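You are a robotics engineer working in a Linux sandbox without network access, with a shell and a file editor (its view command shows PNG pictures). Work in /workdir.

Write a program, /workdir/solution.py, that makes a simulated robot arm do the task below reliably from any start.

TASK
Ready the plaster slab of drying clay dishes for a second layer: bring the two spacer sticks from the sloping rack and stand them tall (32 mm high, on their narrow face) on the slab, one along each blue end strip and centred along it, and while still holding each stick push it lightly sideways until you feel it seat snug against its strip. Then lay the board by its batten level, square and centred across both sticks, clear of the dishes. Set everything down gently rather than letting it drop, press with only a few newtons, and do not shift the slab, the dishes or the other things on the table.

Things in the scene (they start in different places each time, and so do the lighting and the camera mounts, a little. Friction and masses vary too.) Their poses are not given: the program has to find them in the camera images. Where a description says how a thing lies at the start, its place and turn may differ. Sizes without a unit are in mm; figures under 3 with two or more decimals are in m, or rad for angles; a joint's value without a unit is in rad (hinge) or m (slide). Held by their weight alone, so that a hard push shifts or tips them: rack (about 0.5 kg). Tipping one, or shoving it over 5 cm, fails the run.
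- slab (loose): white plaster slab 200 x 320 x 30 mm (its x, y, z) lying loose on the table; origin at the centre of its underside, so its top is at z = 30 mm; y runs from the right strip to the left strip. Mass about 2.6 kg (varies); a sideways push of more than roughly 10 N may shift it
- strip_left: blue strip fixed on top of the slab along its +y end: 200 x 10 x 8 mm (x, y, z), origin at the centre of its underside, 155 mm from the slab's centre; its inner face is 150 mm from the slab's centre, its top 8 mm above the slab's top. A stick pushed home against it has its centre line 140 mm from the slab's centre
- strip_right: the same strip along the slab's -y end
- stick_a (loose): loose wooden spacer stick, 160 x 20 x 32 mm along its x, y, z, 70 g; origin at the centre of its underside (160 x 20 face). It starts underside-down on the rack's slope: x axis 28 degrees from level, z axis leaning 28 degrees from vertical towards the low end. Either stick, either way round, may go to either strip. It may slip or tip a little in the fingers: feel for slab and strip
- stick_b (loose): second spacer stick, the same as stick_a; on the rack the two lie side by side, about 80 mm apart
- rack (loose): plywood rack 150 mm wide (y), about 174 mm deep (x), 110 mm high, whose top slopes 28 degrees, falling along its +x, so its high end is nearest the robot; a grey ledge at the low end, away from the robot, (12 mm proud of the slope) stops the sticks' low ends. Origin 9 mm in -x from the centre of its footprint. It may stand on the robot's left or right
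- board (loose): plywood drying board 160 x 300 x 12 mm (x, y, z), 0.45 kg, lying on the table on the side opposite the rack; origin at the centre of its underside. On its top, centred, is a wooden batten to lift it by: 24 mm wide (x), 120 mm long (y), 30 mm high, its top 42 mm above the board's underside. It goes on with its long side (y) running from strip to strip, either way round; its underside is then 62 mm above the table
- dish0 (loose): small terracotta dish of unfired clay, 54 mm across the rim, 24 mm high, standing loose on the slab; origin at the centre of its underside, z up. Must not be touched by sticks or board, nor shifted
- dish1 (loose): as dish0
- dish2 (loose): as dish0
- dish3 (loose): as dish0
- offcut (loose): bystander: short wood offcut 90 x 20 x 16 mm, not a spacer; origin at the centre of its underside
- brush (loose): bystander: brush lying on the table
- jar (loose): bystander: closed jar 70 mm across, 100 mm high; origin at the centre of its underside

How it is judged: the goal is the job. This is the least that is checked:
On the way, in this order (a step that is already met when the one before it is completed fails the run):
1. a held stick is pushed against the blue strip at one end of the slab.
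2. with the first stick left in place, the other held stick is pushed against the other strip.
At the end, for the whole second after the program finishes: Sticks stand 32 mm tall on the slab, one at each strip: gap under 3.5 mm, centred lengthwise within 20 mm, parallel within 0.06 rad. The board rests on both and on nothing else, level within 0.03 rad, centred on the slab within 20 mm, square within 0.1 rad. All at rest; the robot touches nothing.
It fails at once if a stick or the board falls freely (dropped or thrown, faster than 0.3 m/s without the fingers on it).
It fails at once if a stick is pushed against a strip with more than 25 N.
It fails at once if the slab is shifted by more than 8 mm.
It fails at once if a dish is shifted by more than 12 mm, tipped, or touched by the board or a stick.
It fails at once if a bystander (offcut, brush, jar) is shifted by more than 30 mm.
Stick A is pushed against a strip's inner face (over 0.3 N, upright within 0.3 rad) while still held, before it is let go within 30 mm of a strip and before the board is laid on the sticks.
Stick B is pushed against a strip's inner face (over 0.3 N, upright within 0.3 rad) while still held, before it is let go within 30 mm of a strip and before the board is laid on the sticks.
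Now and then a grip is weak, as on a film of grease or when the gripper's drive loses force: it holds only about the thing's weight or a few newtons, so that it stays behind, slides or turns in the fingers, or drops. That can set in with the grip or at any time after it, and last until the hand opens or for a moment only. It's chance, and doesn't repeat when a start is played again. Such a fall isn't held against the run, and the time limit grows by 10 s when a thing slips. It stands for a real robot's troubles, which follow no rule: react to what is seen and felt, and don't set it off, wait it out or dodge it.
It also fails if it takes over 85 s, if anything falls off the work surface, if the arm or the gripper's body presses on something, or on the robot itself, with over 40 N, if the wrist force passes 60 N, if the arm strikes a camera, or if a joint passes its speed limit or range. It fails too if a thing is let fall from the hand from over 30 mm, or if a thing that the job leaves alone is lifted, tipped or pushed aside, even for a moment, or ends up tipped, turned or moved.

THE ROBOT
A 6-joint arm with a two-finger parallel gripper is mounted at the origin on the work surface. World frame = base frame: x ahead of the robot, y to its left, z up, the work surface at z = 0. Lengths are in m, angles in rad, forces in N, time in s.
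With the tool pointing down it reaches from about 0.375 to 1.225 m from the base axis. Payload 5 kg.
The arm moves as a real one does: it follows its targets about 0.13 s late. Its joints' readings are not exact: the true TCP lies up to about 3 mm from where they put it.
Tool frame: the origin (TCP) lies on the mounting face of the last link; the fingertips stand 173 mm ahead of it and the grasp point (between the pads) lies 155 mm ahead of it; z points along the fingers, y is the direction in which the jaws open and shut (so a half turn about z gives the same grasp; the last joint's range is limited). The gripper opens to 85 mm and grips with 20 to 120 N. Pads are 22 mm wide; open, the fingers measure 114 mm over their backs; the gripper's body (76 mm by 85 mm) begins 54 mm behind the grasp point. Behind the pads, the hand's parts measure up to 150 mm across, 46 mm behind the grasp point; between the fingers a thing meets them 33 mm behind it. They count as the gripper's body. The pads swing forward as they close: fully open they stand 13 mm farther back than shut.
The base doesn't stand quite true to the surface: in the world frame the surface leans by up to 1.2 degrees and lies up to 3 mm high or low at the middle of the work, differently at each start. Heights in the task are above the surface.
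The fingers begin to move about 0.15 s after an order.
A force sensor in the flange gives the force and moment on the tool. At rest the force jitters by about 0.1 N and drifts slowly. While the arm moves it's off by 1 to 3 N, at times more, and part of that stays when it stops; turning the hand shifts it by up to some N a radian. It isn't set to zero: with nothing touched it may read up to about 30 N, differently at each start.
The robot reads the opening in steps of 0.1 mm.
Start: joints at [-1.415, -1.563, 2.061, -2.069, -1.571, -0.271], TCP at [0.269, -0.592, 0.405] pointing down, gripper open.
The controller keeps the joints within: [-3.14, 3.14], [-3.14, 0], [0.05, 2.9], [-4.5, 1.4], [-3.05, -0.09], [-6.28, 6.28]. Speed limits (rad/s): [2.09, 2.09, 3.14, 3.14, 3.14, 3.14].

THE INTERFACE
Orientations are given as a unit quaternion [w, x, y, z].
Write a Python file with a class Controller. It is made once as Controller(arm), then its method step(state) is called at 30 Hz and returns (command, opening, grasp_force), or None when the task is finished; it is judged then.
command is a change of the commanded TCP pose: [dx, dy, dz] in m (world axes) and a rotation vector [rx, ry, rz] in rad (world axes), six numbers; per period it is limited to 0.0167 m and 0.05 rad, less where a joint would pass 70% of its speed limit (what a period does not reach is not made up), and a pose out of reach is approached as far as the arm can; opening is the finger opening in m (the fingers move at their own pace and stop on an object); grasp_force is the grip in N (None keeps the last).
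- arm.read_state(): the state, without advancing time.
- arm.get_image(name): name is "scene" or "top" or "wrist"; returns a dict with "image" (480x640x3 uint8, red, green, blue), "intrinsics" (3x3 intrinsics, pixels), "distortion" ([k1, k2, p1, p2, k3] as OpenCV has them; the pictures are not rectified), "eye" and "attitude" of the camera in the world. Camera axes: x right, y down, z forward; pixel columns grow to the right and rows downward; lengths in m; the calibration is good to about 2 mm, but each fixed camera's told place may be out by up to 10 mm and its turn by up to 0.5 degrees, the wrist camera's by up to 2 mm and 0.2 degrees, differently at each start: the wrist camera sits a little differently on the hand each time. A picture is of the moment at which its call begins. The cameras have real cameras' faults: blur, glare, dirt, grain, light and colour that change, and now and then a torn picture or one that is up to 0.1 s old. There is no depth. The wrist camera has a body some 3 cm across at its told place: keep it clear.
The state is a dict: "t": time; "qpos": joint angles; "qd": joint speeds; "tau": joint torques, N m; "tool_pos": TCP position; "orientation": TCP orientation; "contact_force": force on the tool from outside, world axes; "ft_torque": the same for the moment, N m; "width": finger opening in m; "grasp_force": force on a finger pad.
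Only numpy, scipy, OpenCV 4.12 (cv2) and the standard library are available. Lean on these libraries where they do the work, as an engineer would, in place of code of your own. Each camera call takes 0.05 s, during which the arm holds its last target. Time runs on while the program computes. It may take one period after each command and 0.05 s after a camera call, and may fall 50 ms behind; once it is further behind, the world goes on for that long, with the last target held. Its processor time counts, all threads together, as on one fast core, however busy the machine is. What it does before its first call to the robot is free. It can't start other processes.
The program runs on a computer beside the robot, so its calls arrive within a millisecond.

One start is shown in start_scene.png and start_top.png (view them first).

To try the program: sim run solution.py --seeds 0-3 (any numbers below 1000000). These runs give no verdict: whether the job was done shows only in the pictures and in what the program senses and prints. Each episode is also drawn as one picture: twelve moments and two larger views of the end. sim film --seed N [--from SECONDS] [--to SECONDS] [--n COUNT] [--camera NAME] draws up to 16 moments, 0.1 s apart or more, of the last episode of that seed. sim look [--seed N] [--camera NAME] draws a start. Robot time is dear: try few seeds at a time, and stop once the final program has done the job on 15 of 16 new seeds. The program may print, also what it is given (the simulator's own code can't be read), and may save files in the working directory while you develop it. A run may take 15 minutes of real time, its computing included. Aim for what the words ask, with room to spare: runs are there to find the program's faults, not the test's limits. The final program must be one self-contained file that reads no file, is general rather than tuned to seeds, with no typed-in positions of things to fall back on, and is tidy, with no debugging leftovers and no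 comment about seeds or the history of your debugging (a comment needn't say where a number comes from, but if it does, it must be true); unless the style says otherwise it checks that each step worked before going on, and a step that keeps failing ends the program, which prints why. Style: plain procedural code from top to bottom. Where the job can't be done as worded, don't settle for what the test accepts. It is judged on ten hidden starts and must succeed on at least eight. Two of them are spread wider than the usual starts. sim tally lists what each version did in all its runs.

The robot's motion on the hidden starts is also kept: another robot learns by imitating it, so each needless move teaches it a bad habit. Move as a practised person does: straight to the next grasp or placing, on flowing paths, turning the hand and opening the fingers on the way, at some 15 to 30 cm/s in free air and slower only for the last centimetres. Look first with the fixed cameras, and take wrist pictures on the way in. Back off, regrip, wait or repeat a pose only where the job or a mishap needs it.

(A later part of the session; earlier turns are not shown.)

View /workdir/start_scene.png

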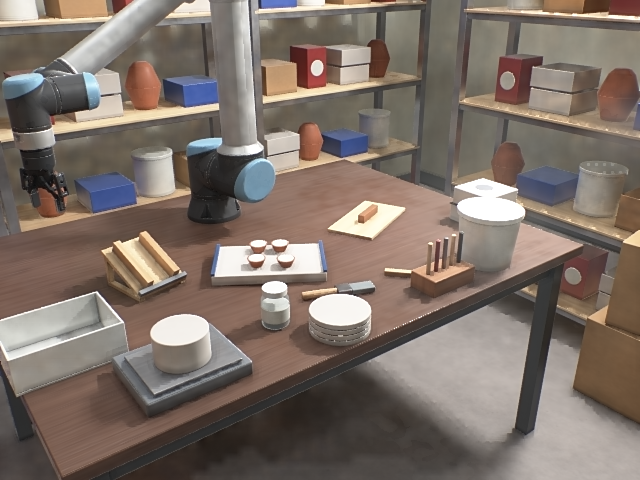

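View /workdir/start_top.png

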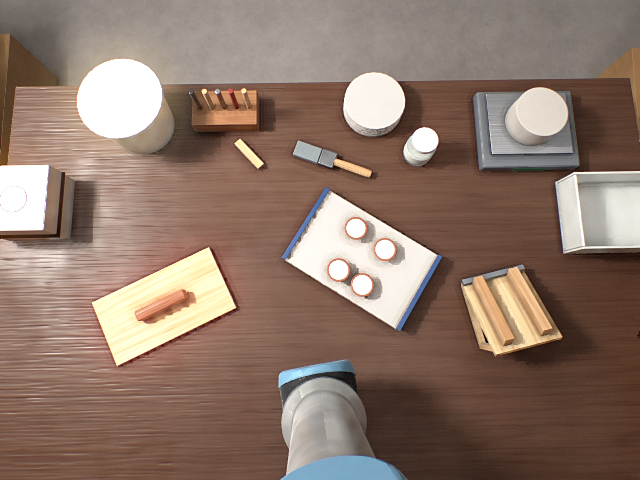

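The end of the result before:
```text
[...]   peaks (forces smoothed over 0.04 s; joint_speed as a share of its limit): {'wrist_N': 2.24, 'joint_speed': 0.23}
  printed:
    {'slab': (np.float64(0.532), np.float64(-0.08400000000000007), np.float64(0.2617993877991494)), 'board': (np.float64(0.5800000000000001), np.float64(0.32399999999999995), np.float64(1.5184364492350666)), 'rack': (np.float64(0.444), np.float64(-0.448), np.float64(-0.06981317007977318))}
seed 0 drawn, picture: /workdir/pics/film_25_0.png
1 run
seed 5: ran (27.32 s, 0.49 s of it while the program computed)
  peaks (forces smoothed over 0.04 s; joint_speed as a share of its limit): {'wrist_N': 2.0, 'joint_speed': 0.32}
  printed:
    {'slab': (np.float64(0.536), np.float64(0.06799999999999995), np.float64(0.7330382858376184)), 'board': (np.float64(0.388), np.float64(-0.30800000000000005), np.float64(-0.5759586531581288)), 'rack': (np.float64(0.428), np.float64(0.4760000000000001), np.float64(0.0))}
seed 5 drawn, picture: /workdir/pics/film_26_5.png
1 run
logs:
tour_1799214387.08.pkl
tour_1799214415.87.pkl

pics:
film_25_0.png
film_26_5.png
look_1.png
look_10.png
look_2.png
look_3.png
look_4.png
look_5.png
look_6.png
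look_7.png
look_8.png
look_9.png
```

```bash
cd /workdir; cat > plot.py <<'E'
import numpy as np,cv2
def plot(path,t,panels,W=1700,H=240):
    out=[]
    for name,Y in panels:
        Y=np.array(Y).reshape(len(t),-1); im=np.full((H,W,3),255,np.uint8); lo,hi=Y.min(),Y.max()+1e-9
        X=60+(np.array(t)-t[0])/(t[-1]-t[0])*(W-70)
        for s in np.arange(np.ceil(t[0]),t[-1],1):
            x=int(60+(s-t[0])/(t[-1]-t[0])*(W-70)); cv2.line(im,(x,0),(x,H),(225,225,225)); cv2.putText(im,'%d'%s,(x,H-2),0,.35,(0,0,0))
        for v in np.linspace(lo,hi,6):
            y=int(H-15-(v-lo)/(hi-lo)*(H-30)); cv2.line(im,(60,y),(W,y),(225,225,225)); cv2.putText(im,'%.3g'%v,(0,y+4),0,.4,(0,0,0))
        for k in range(Y.shape[1]):
            cv2.polylines(im,[np.c_[X,H-15-(Y[:,k]-lo)/(hi-lo)*(H-30)].astype(np.int32)],False,[(0,0,255),(0,160,0),(255,0,0),(0,0,0)][k%4],1,cv2.LINE_AA)
        cv2.putText(im,name,(70,14),0,.5,(0,0,0)); out.append(im)
    cv2.imwrite(path,np.vstack(out))
E
python3 -c "
import pickle,glob,numpy as np,cv2
from plot import plot
fs=sorted(glob.glob('logs/tour*'))
log,shots,F=pickle.load(open(fs[0],'rb'))
t=[l[0]['t'] for l in log]; g=lambda k:np.array([l[0][k] for l in log])
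cmd=np.array([l[1]-l[2][:,2]*.155 for l in log])
plot('m1.png',t,[('pos',g('tool_pos')),('F',g('contact_force')-g('contact_force')[0]),('M',g('ft_torque')-g('ft_torque')[0]),('err mm',np.clip(1e3*(cmd-g('tool_pos')),-2,2)),('v',np.linalg.norm(np.gradient(g('tool_pos'),t,axis=0),axis=1))])
ims=[]
for f in fs:
  log,shots,F=pickle.load(open(f,'rb')); print([(s[0],round(s[1]['t'],2)) for s in shots])
  r=[s[2]['image'][:,:,::-1] for s in shots if s[0].endswith('_r')]; ims+=[r[k] for k in (0,2,3,4,5,6)]
cv2.imwrite('m2.png',np.vstack([np.hstack(ims[k*3:k*3+3]) for k in range(4)]))
"
```

View /workdir/m1.png

View /workdir/m2.png

```text
[('top', 0.0), ('scene', 0.05), ('rack_m', 1.15), ('rack_m', 1.5), ('rack_m', 1.85), ('rack_m', 2.2), ('rack_m', 2.55), ('rack_r', 3.07), ('rack_r', 3.12), ('rack_m', 3.43), ('rack_m', 3.78), ('rack_m', 4.13), ('rack_m', 4.48), ('rack_r', 5.13), ('rack_r', 6.65), ('slab_m', 7.87), ('slab_m', 8.22), ('slab_m', 8.57), ('slab_m', 8.92), ('slab_r', 9.67), ('slab_m', 9.98), ('slab_m', 10.33), ('slab_m', 10.68), ('slab_r', 11.4), ('board_m', 18.78), ('board_m', 19.13), ('board_m', 19.48), ('board_m', 19.83), ('board_r', 20.48), ('board_m', 20.8), ('board_m', 21.15), ('board_m', 21.5), ('board_m', 21.85), ('board_r', 22.47)]
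[('top', 0.0), ('scene', 0.05), ('rack_m', 4.46), ('rack_m', 4.81), ('rack_m', 5.16), ('rack_m', 5.51), ('rack_r', 6.26), ('rack_r', 6.31), ('rack_m', 6.62), ('rack_m', 6.97), ('rack_m', 7.33), ('rack_m', 7.67), ('rack_r', 8.29), ('rack_r', 9.81), ('slab_m', 10.72), ('slab_m', 11.07), ('slab_m', 11.43), ('slab_m', 11.78), ('slab_r', 12.36), ('slab_m', 12.68), ('slab_m', 13.03), ('slab_m', 13.38), ('slab_r', 14.09), ('board_m', 22.07), ('board_m', 22.43), ('board_m', 22.77), ('board_m', 23.12), ('board_m', 23.48), ('board_r', 23.99), ('board_m', 24.31), ('board_m', 24.66), ('board_m', 25.01), ('board_m', 25.36), ('board_r', 25.98)]
```

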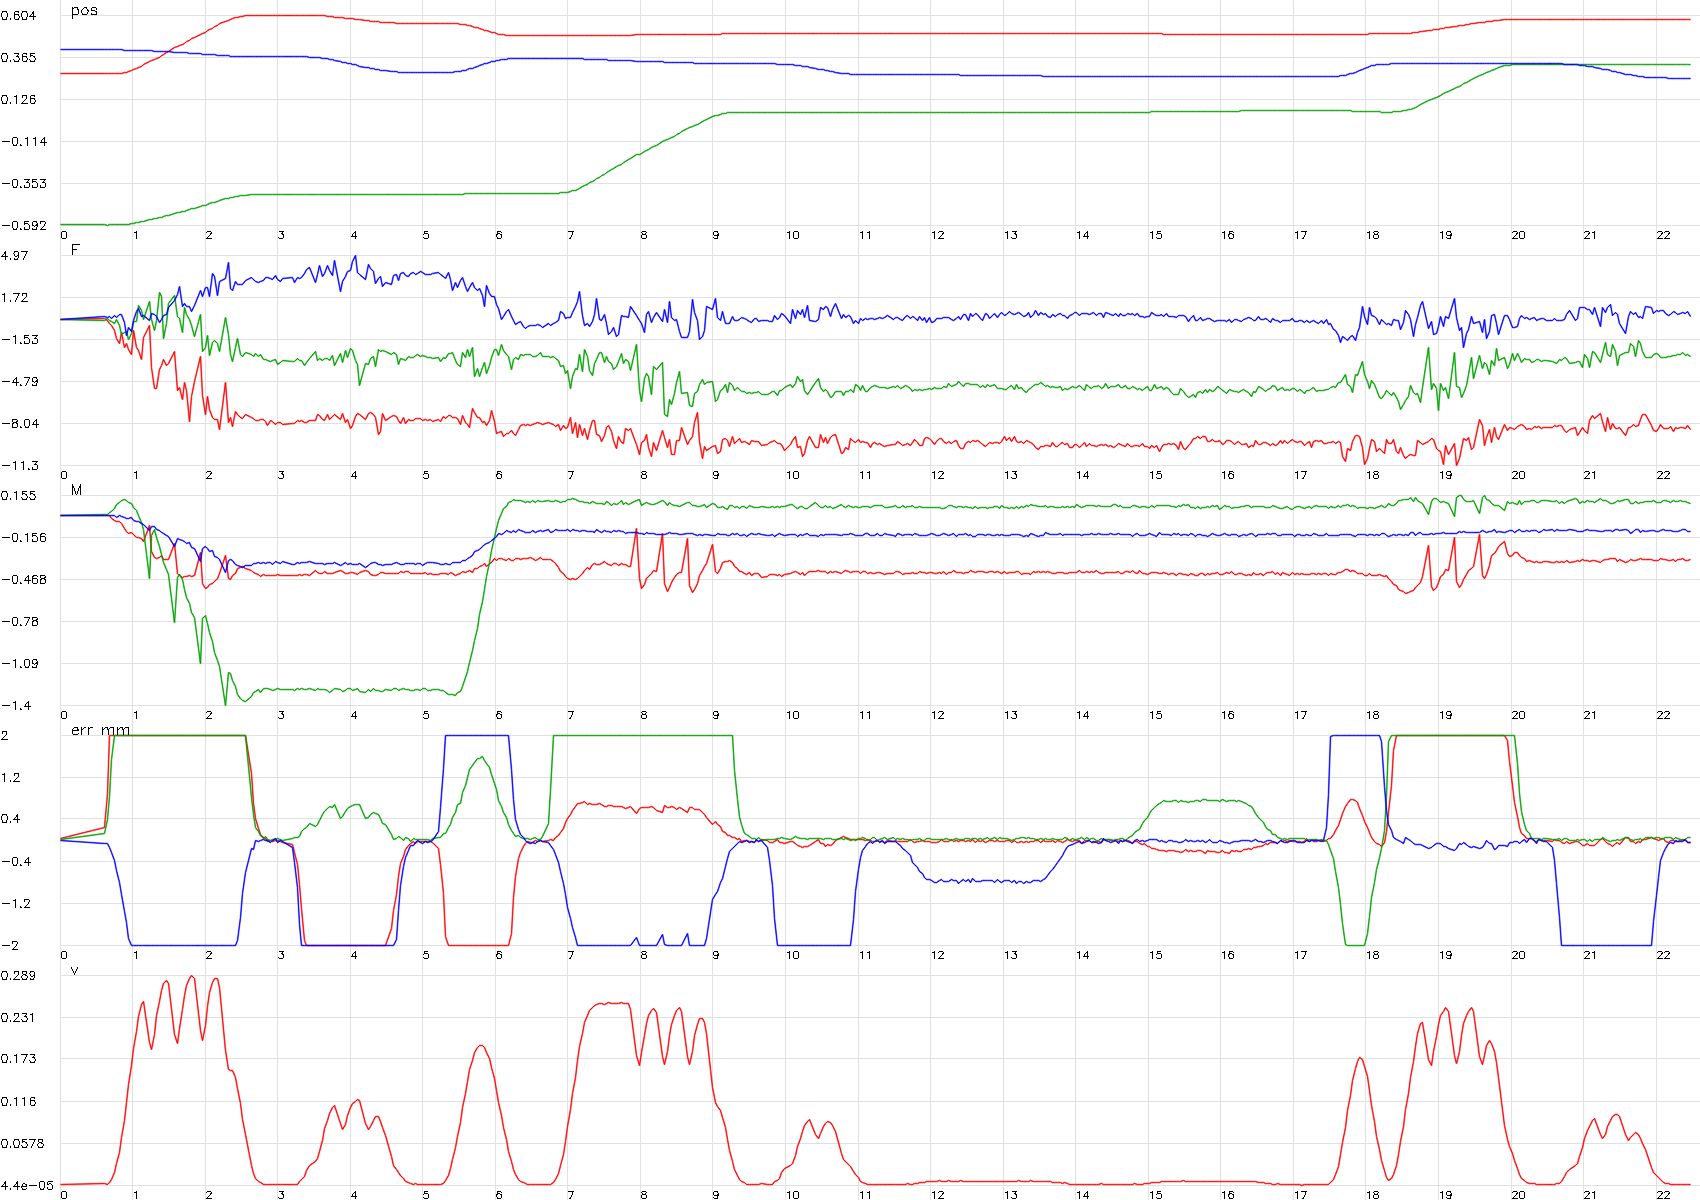

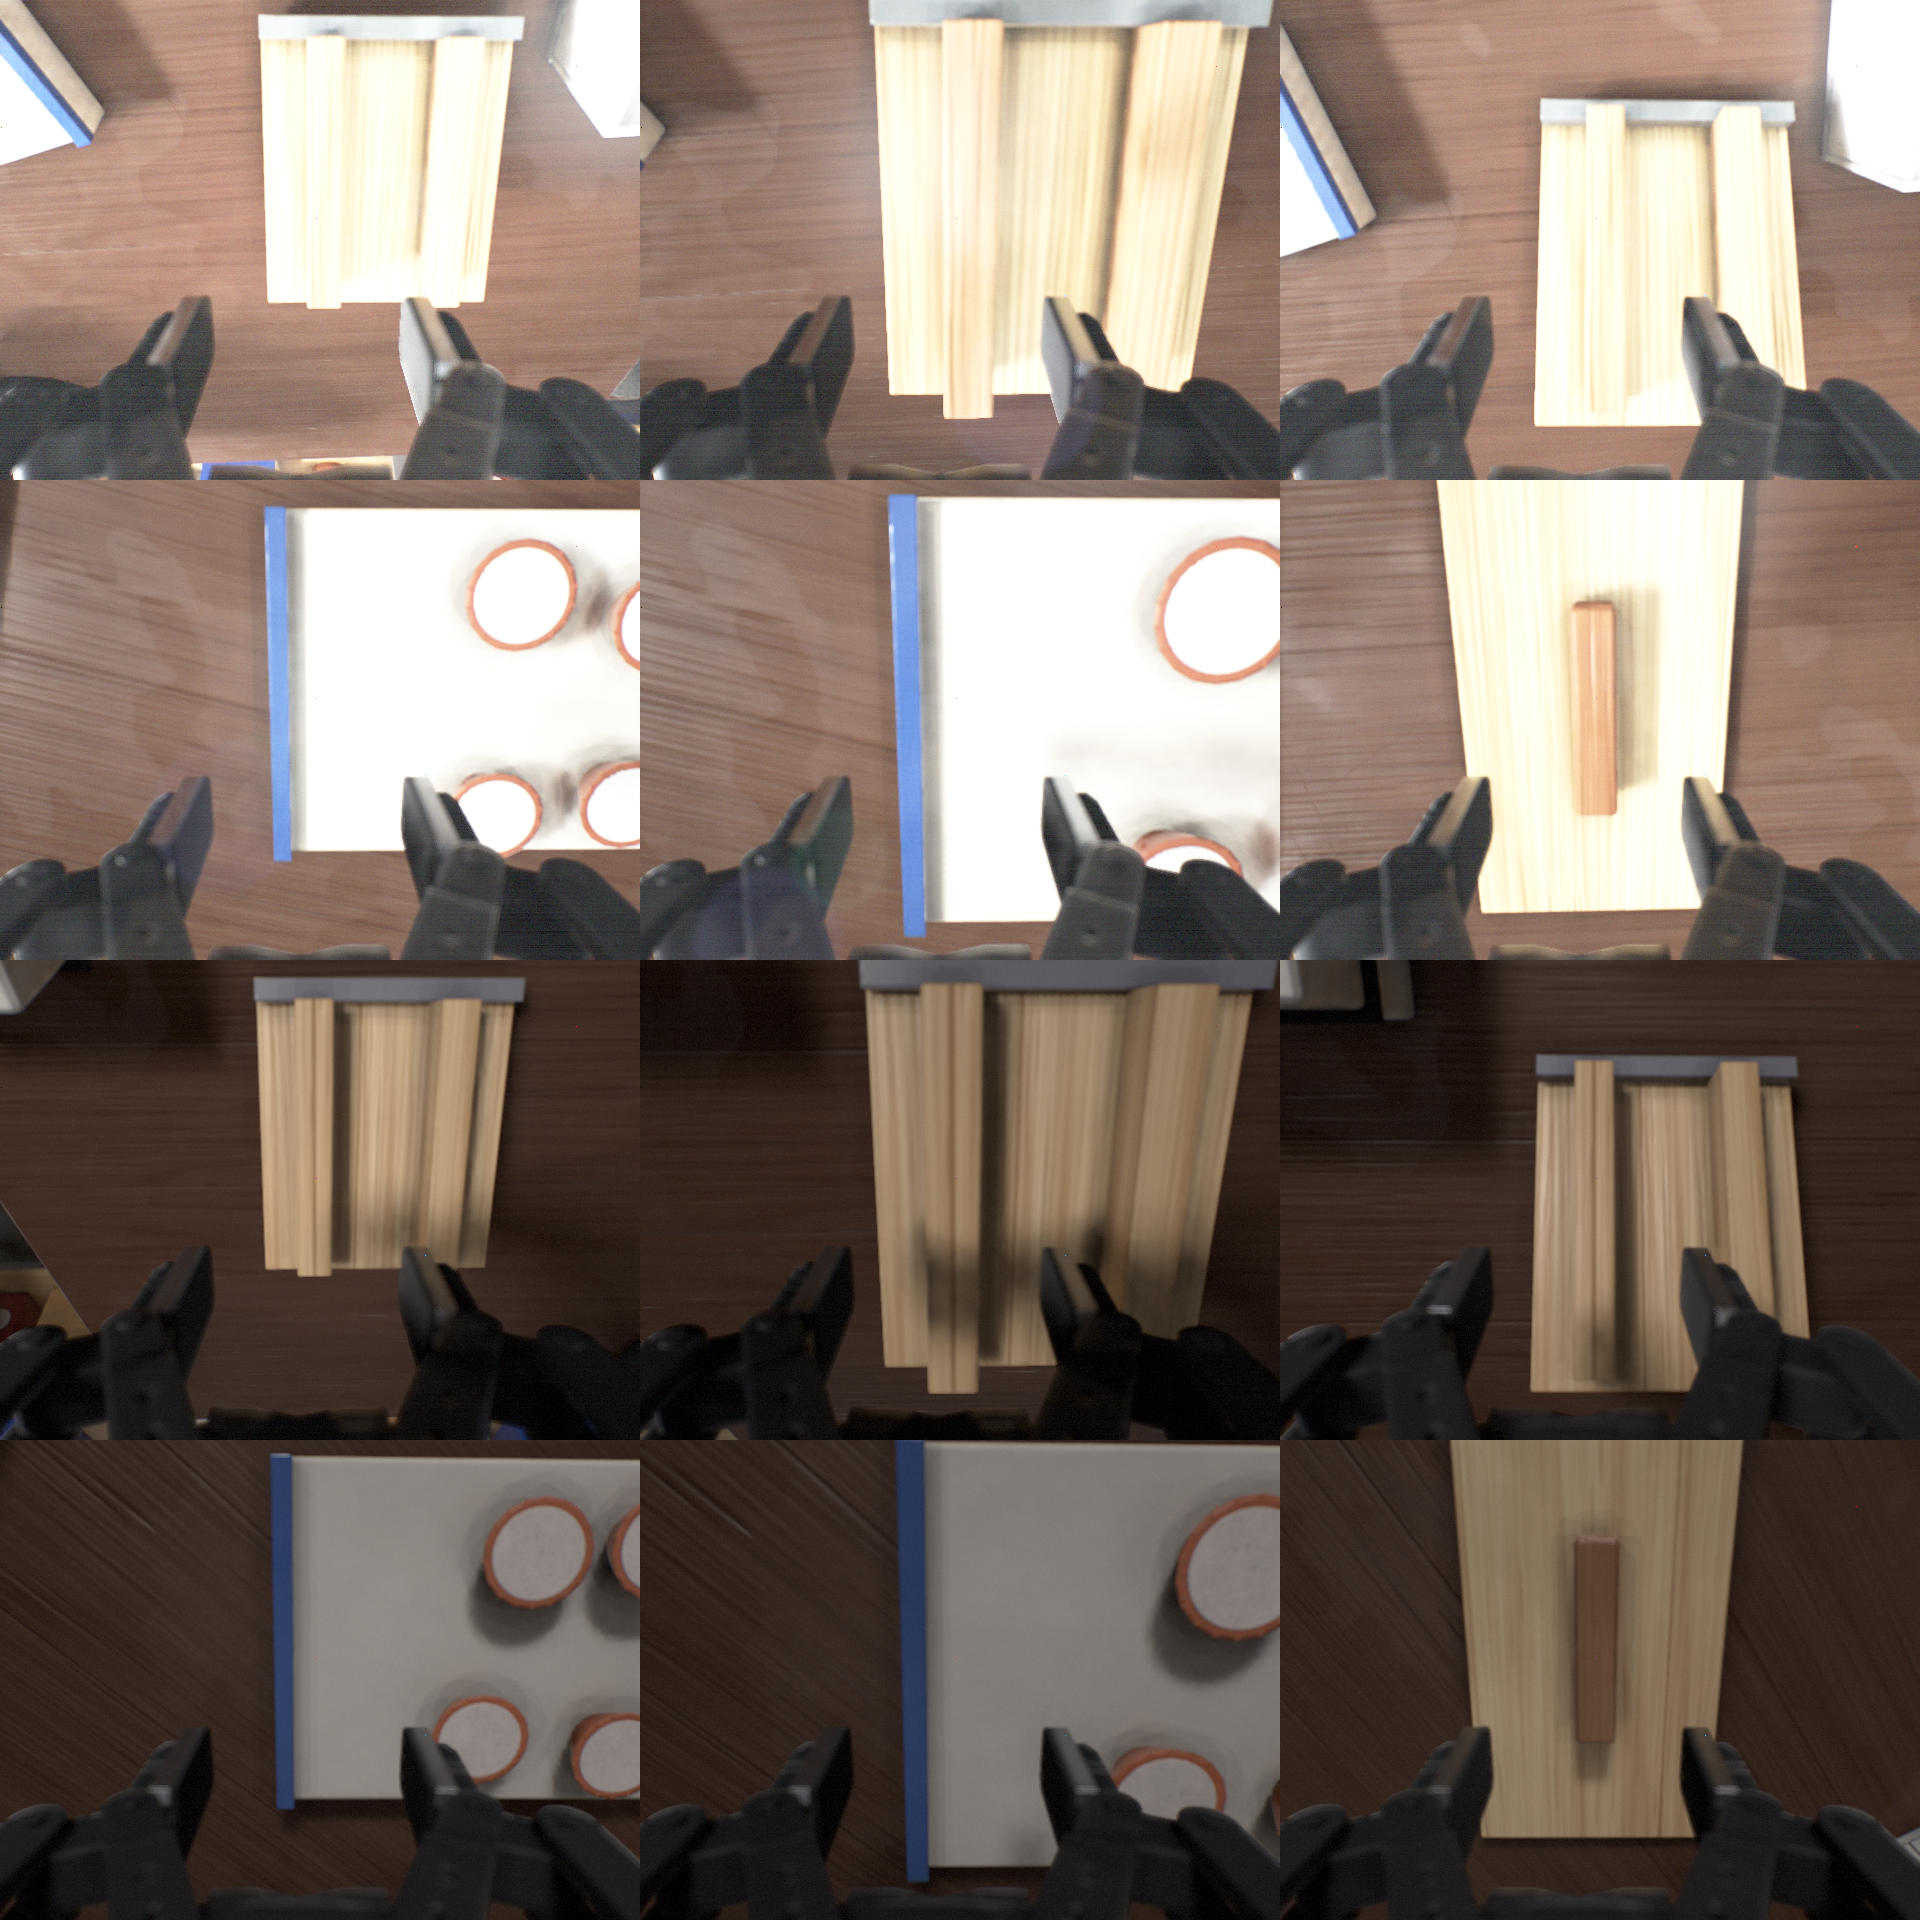

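```bash
cd /workdir; cat > v1.py <<'E'
import itertools, numpy as np, cv2
from scipy.spatial.transform import Rotation as Rot
from scipy.ndimage import maximum_filter1d, gaussian_filter1d
cv2.setNumThreads(1)
def frame(pos=(0,0,0),turn=(0,0,0)):
    T=np.eye(4); T[:3,:3]=Rot.from_rotvec(turn).as_matrix(); T[:3,3]=pos; return T
def quat_frame(pos,quat): return frame(pos,Rot.from_quat(quat,scalar_first=True).as_rotvec())
def apply(T,P): return P@T[:3,:3].T+T[:3,3]
inv=np.linalg.inv
def model(*boxes,spacing=.007):
    boxes=np.array(boxes,float).reshape(-1,3,2)/1000
    points,dirs=[],[]
    for box in boxes:
        for axis in range(3):
            lo,hi=box[axis]; n=max(round((hi-lo)/spacing),1)
            spans=list(box); spans[axis]=lo+(hi-lo)*(np.arange(n)+.5)/n
            points+=itertools.product(*spans); dirs+=[np.eye(3)[axis]]*(4*n)
    return dict(boxes=boxes,points=np.array(points),dirs=np.array(dirs))
def hand_boxes(width):
    h=500*width
    return np.array([[-13,13,h-1,h+16,130,175],[-13,13,-h-16,1-h,130,175],[-22,22,h-8,78,90,142],[-22,22,-78,8-h,90,142],[-38,38,-45,45,0,112]]).reshape(-1,3,2)/1000
def make_view(shot):
    img=shot['image']
    if np.any(shot['distortion']): img=cv2.undistort(img,shot['intrinsics'],shot['distortion'])
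    return dict(img=img.astype(np.float32),K=shot['intrinsics'],pose=quat_frame(shot['eye'],shot['attitude']),blockers=[])
def project(view,P):
    c=apply(inv(view['pose']),P)@view['K'].T
    return c[:,:2]/np.maximum(c[:,2:],1e-3)
def hidden(P,eye,boxes,T):
    back=inv(T); P=apply(back,P); ray=apply(back,eye)-P; ray[np.abs(ray)<1e-9]=1e-9
    a=(boxes[:,None,:,0]+2e-4-P)/ray; b=(boxes[:,None,:,1]-2e-4-P)/ray
    return (np.maximum(np.minimum(a,b).max(2),0)<np.minimum(np.maximum(a,b).min(2),1)).any(0)
def visible_edges(view,body,T,blockers):
    P=apply(T,body['points']); px=project(view,P)
    keep=((px>4)&(px<np.array(view['img'].shape[1::-1])-5)).all(1)
    for boxes,where in [(body['boxes'],T),*view['blockers'],*blockers]:
        keep&=~hidden(P,view['pose'][:3,3],boxes,where)
    return body['points'][keep],body['dirs'][keep]
def edge_geometry(view,points,dirs,T):
    px=project(view,apply(T,points)); tang=project(view,apply(T,points+1e-3*dirs))-px
    size=np.linalg.norm(tang,axis=1,keepdims=True)+1e-9; tang/=size
    normal=tang[:,::-1]*[1,-1]
    J=np.column_stack([((project(view,apply(T@frame(d[:3],d[3:]),points))-px)*normal).sum(1)/1e-5 for d in 1e-5*np.eye(6)])
    return px,tang,normal,J,size[:,0]
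def edge_peaks(view,px,tang,normal,size,reach):
    across=np.arange(-reach-1,reach+2); along=np.linspace(-3,3,5)[:,None]*size
    grid=(px[:,None]+normal[:,None]*across[:,None]+(along[...,None]*tang)[:,:,None]).astype(np.float32)
    prof=cv2.remap(view['img'],grid.reshape(-1,len(across),2),None,cv2.INTER_LINEAR,borderMode=cv2.BORDER_REPLICATE).reshape(5,len(px),-1,3).mean(0)
    g=np.linalg.norm(gaussian_filter1d(prof,1.0,axis=1,order=1,mode='nearest'),axis=2)
    l,m,r=g[:,:-2],g[:,1:-1],g[:,2:]
    where=across[1:-1]+np.clip(.5*(l-r)/np.minimum(l-2*m+r,-1e-6),-.5,.5)
    half=max(.35*np.percentile(g.max(1),70),2.0)
    return where,np.where((m>=l)&(m>r),m**2/(m**2+half**2),0)
def fit(view,body,T0,sigma,blockers=(),search=True):
    sigma=np.asarray(sigma,float); T=T0; x=np.zeros(6)
    points,dirs=visible_edges(view,body,T,blockers)
    if len(points)<15: return T0,0,None
    if search:
        px,tang,normal,J,size=edge_geometry(view,points,dirs,T)
        gain=np.percentile(np.abs(J),80,axis=0); span=2.5*sigma*gain
        step=3.0
        while np.prod(2*np.floor(span/step)+1)>2500: step*=1.1
        grid=np.array(list(itertools.product(*[np.arange(-n,n+1)*step/g for n,g in zip(np.floor(span/step),gain)])))
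        shift=grid@J.T; reach=int(min(np.abs(shift).max()+3,70))
        _,st=edge_peaks(view,px,tang,normal,size,reach)
        st=gaussian_filter1d(maximum_filter1d(st,int(step)|1,axis=1),step/2,axis=1)
        score=st[np.arange(len(px)),np.clip(np.rint(shift).astype(int)+reach,0,2*reach)].mean(1)
        x=grid[np.argmax(score-.004*((grid/sigma)**2).sum(1))]
    for blur in (4,2,1.2):
        T=T0@frame(x[:3],x[3:])
        points,dirs=visible_edges(view,body,T,blockers)
        if len(points)<15: return T0,0,None
        px,tang,normal,J,size=edge_geometry(view,points,dirs,T)
        where,st=edge_peaks(view,px,tang,normal,size,int(3*blur)+2); d=np.zeros(6); rows=np.arange(len(px))
        for _ in range(5):
            like=st*np.exp(-.5*((where-(J@d)[:,None])/blur)**2); k=like.argmax(1); w=like[rows,k]
            info=(J.T*w)@J/(2*blur)**2
            d=np.linalg.solve(info+np.diag(sigma**-2),J.T@(w*where[rows,k])/(2*blur)**2-x/sigma**2)
        x=x+d
    return T0@frame(x[:3],x[3:]),w.mean(),info
def draw(view,body,T,blockers=(),im=None,col=(0,0,255)):
    if im is None: im=view['img'][:,:,::-1].astype(np.uint8).copy()
    p,_=visible_edges(view,body,T,blockers)
    for u in project(view,apply(T,p)): cv2.circle(im,tuple(np.rint(u*16).astype(int)),20,col,-1,cv2.LINE_AA,4)
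    return im
E
cat > t1.py <<'E'
from v1 import *
import pickle,glob,time
np.set_printoptions(precision=1,suppress=True,linewidth=150)
SL=np.radians(28)
def rack(s0=-95,t=12,h=12,th=8): return model([s0,80+t,-75,75,-th,0],[80,80+t,-75,75,-th,h])
STICK=model([-80,80,-10,10,0,32])
SLAB=model([-100,100,-160,160,0,30],[-100,100,150,160,30,38],[-100,100,-160,-150,30,38])
BOARD=model([-80,80,-150,150,0,12],[-12,12,-60,60,12,42])
def show(T):
    return np.r_[T[:3,3]*1000,np.degrees(Rot.from_matrix(T[:3,:3]).as_euler('xyz'))]
if __name__=='__main__':
  ims=[]
  for f in sorted(glob.glob('logs/tour*')):
    log,shots,F=pickle.load(open(f,'rb'))
    for tag,st,shot in shots[2:]:
        v=make_view(shot); v['blockers']=[(hand_boxes(st['width']),quat_frame(st['tool_pos'],st['orientation']))]
        n=tag[:-2]; x,y,a=F[n]; T=frame([x,y,0],[0,0,a]); t0=time.time(); bl=[]
        if n=='rack': T=T@frame([.005,0,.066],[0,SL,0]); body=rack(); bl=[(STICK['boxes'],T@frame([0,s*.04,0])) for s in(-1,1)]
        else: body={'slab':SLAB,'board':BOARD}[n]
        T1,q,info=fit(v,body,T,[.01,.01,.005,.012,.012,.03],bl); dt=time.time()-t0
        s=''
        if n=='rack':
            im=draw(v,body,T1,bl)
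            for sg in (-1,1):
                S,q2,_=fit(v,STICK,T1@frame([0,sg*.04,0]),[.003,.004,.001,.001,.002,.005],[(body['boxes'],T1)]); s+=f' {show(inv(T1)@S)[[0,1,2,5]]} {q2:.2f}'
                draw(v,STICK,S,im=im,col=(255,0,0))
        else: im=draw(v,body,T1)
        print(tag,f"{np.abs(st['qd']).max():.2f}",show(T1),f'{q:.2f} {dt*1000:.0f}ms',s)
        if tag.endswith('_r'): ims.append(im)
  cv2.imwrite('m2.png',np.vstack([np.hstack([ims[k] for k in r]) for r in [(0,2,3),(8,10,11),(4,6,15)]]))
E
OMP_NUM_THREADS=1 python3 t1.py
```

View /workdir/m2.png

```text
rack_m 0.46 [ 428.3 -455.8   72.7   -0.1   27.9   -4.3] 0.42 22ms  [ -0.4 -37.3   0.    0. ] 0.25 [-0. 40.  0. -0.] 0.00
rack_m 0.48 [ 450.9 -456.3   60.1   -0.3   27.9   -4.9] 0.51 13ms  [ -0.6 -37.8   0.    0.1] 0.39 [-0.2 38.5 -0.1  0.1] 0.40
rack_m 0.47 [ 459.3 -456.8   71.2   -0.1   27.9   -4.4] 0.71 18ms  [ -0.  -38.5   0.1   0. ] 0.34 [ 1.3 32.3 -0.2 -0.1] 0.41
rack_m 0.43 [ 459.  -453.6   67.6   -0.1   27.6   -4.2] 0.69 16ms  [ -2.6 -33.3   0.1   0. ] 0.24 [-2.2 33.3  0.1 -0.2] 0.37
rack_m 0.10 [ 452.5 -453.1   63.3   -0.    28.    -4.2] 0.68 17ms  [  0.6 -38.6  -0.1   0. ] 0.39 [ 0.4 37.1 -0.1 -0. ] 0.70
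rack_r 0.00 [ 451.9 -453.3   62.8   -0.1   28.1   -4.3] 0.71 16ms  [  0.3 -39.4   0.1   0. ] 0.42 [ 0.4 37.2 -0.1 -0. ] 0.73
rack_r 0.00 [ 451.9 -453.3   62.8   -0.1   28.1   -4.3] 0.71 16ms  [  0.3 -39.4   0.1   0. ] 0.41 [ 0.5 37.2 -0.1 -0. ] 0.72
rack_m 0.06 [ 451.8 -453.4   62.8   -0.1   28.2   -4.3] 0.71 18ms  [  0.2 -39.4   0.1   0. ] 0.42 [ 0.4 37.2 -0.1 -0. ] 0.72
rack_m 0.21 [ 451.6 -453.4   62.6   -0.1   28.2   -4.3] 0.71 18ms  [  0.4 -39.2  -0.    0.1] 0.43 [ 0.4 37.2 -0.1 -0. ] 0.71
rack_m 0.23 [ 451.3 -453.5   62.1   -0.1   28.2   -4.2] 0.67 17ms  [  0.3 -39.5   0.    0. ] 0.43 [ 0.3 37.2 -0.1 -0. ] 0.73
rack_m 0.13 [ 440.5 -452.8   67.6   -0.1   28.2   -4.3] 0.46 16ms  [ -1.1 -39.9  -0.3   0.1] 0.50 [-0.1 37.1 -0.2  0. ] 0.66
rack_r 0.00 [ 451.  -453.7   61.5   -0.1   28.2   -4.3] 0.63 14ms  [  0.4 -40.4  -0.    0.1] 0.40 [ 0.5 37.  -0.1 -0.1] 0.76
rack_r 0.00 [ 450.9 -453.    61.5    0.    28.1   -4.4] 0.73 15ms  [  2.7 -39.4   0.1   0. ] 0.40 [ 2.8 37.1  0.1  0. ] 0.67
slab_m 0.37 [525.7 -87.2  -1.4  -0.1   0.   15. ] 0.60 16ms 
slab_m 0.43 [526.6 -86.2   1.2  -0.    0.1  15. ] 0.49 17ms 
slab_m 0.48 [530.4 -77.9   3.1   0.1   0.1  14.3] 0.46 15ms 
slab_m 0.44 [529.6 -88.4  -1.4   0.1  -0.   15.6] 0.42 11ms 
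slab_r 0.00 [525.3 -83.4   1.8   0.1  -0.   14.8] 0.67 16ms 
slab_m 0.06 [525.3 -83.4   1.9   0.1  -0.   14.8] 0.68 18ms 
slab_m 0.24 [525.2 -83.4   1.7   0.1  -0.1  14.8] 0.67 16ms 
slab_m 0.20 [525.3 -83.4   1.7   0.2  -0.   14.8] 0.67 16ms 
slab_r 0.00 [531.4 -81.7   1.6   0.2  -0.   14.8] 0.65 12ms 
board_m 0.72 [576.9 328.6   0.8  -0.1  -0.   88.6] 0.41 12ms 
board_m 0.71 [575.1 321.4   1.6  -0.   -0.1  87.4] 0.25 13ms 
board_m 0.65 [576.7 318.9  -1.    0.    0.1  88.8] 0.34 19ms 
board_m 0.37 [577.4 322.2  12.2   0.1  -0.1  88.2] 0.43 16ms 
board_r 0.00 [579.8 322.3   5.6   0.   -0.1  87.8] 0.47 13ms 
board_m 0.05 [579.7 322.3   5.6   0.1  -0.2  87.8] 0.48 14ms 
board_m 0.19 [579.6 322.5   5.7   0.2   0.3  87.8] 0.47 13ms 
board_m 0.20 [578.9 322.4   5.6   0.2   0.   87.8] 0.46 13ms 
board_m 0.10 [579.8 322.2   5.3   0.1  -0.2  87.8] 0.48 16ms 
board_r 0.00 [571.  322.6   5.2   0.   -0.2  87.8] 0.50 16ms 
rack_m 0.41 [436.  472.2  64.    0.4  27.9   0.9] 0.49 14ms  [ -0.1 -41.5  -0.1   0.1] 0.28 [ 0. 40.  0.  0.] 0.00
rack_m 0.35 [436.3 469.4  61.7   0.   28.1  -0.2] 0.46 21ms  [ -3.1 -47.2  -0.3  -0.1] 0.38 [-0.5 35.5 -0.3  0.1] 0.51
rack_m 0.38 [438.6 466.6  69.9   0.4  28.1   0.6] 0.55 21ms  [ -2.8 -47.5  -0.1  -0.1] 0.46 [-1.6 33.7 -0.3  0. ] 0.38
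rack_m 0.36 [438.6 468.3  69.1   0.2  28.    0.4] 0.56 16ms  [ -1.8 -49.6   0.1  -0. ] 0.42 [-1.1 32.  -0.1 -0. ] 0.42
rack_r 0.00 [437.8 472.6  68.4  -0.1  28.2  -0.1] 0.67 19ms  [ -0.3 -35.8  -0.2   0. ] 0.70 [-0.8 30.4 -0.2  0.1] 0.72
rack_r 0.00 [437.8 472.6  68.4  -0.1  28.2  -0.1] 0.67 16ms  [ -0.3 -35.8  -0.2   0. ] 0.71 [-0.8 30.4 -0.1  0.1] 0.72
rack_m 0.05 [437.7 472.6  68.4  -0.1  28.2  -0.1] 0.68 17ms  [ -0.2 -35.8  -0.2   0. ] 0.72 [-0.6 32.4  0.2  0. ] 0.53
rack_m 0.20 [437.8 472.6  68.7  -0.1  28.3  -0.1] 0.72 17ms  [ -0.1 -35.5  -0.2   0.1] 0.70 [-1.3 30.2  0.1  0.1] 0.72
rack_m 0.21 [437.9 472.6  68.9  -0.1  28.3  -0.1] 0.72 16ms  [ -0.2 -35.5  -0.3   0. ] 0.56 [-0.1 41.1 -0.   0. ] 0.51
rack_m 0.12 [427.  472.8  74.3  -0.1  28.2  -0. ] 0.46 18ms  [ -0.5 -47.5   0.2   0.1] 0.54 [ 0.4 32.3  0.1  0. ] 0.51
rack_r 0.00 [437.3 472.8  68.2  -0.   28.2   0. ] 0.63 14ms  [  0.1 -36.   -0.3   0.1] 0.59 [ 0.3 41.   0.   0. ] 0.50
rack_r 0.00 [438.2 472.7  68.3   0.   28.   -0.2] 0.67 16ms  [ -0.5 -35.8  -0.2   0. ] 0.75 [ 0.1 41.2  0.   0.1] 0.55
slab_m 0.91 [538.1  59.5   2.3   0.5   0.   40.6] 0.52 18ms 
slab_m 0.96 [532.3  68.2  -0.9  -0.1   0.   41.2] 0.46 16ms 
slab_m 1.01 [532.5  69.8  -0.3  -0.4   0.4  40. ] 0.37 20ms 
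slab_m 0.47 [534.5  67.2   3.3   0.1  -0.   41.1] 0.73 24ms 
slab_r 0.00 [534.9  66.7   2.    0.2  -0.   41.4] 0.85 21ms 
slab_m 0.06 [534.8  66.6   2.2   0.2  -0.   41.4] 0.85 19ms 
slab_m 0.25 [534.7  66.6   2.3   0.2  -0.   41.4] 0.84 18ms 
slab_m 0.21 [534.7  66.5   2.5   0.3  -0.1  41.4] 0.84 17ms 
slab_r 0.00 [536.2  67.8   2.7   0.3  -0.   41.5] 0.79 15ms 
board_m 0.74 [ 388. -308.    0.    0.    0.  -33.] 0.00 1ms 
board_m 0.67 [ 389.8 -306.1   -1.7   -0.     0.   -33.4] 0.55 15ms 
board_m 0.59 [ 391.  -304.6   -2.    -0.3   -0.   -33.9] 0.55 18ms 
board_m 0.50 [ 391.4 -306.1   -2.9    0.1   -0.1  -33.8] 0.53 17ms 
board_m 0.14 [ 388.6 -311.7   -8.4    0.1    0.3  -33.6] 0.59 13ms 
board_r 0.00 [ 389.1 -311.1   -9.1    0.2    0.4  -33.5] 0.65 14ms 
board_m 0.06 [ 389.  -311.2   -9.1    0.2    0.4  -33.5] 0.64 14ms 
board_m 0.24 [ 388.8 -311.4   -9.1    0.1    0.4  -33.5] 0.68 13ms 
board_m 0.27 [ 388.8 -311.6   -9.     0.1    0.4  -33.5] 0.69 14ms 
board_m 0.13 [ 388.9 -311.6   -9.     0.2    0.5  -33.5] 0.66 16ms 
board_r 0.00 [ 388.8 -311.7   -9.     0.3    0.5  -33.4] 0.63 13ms
```

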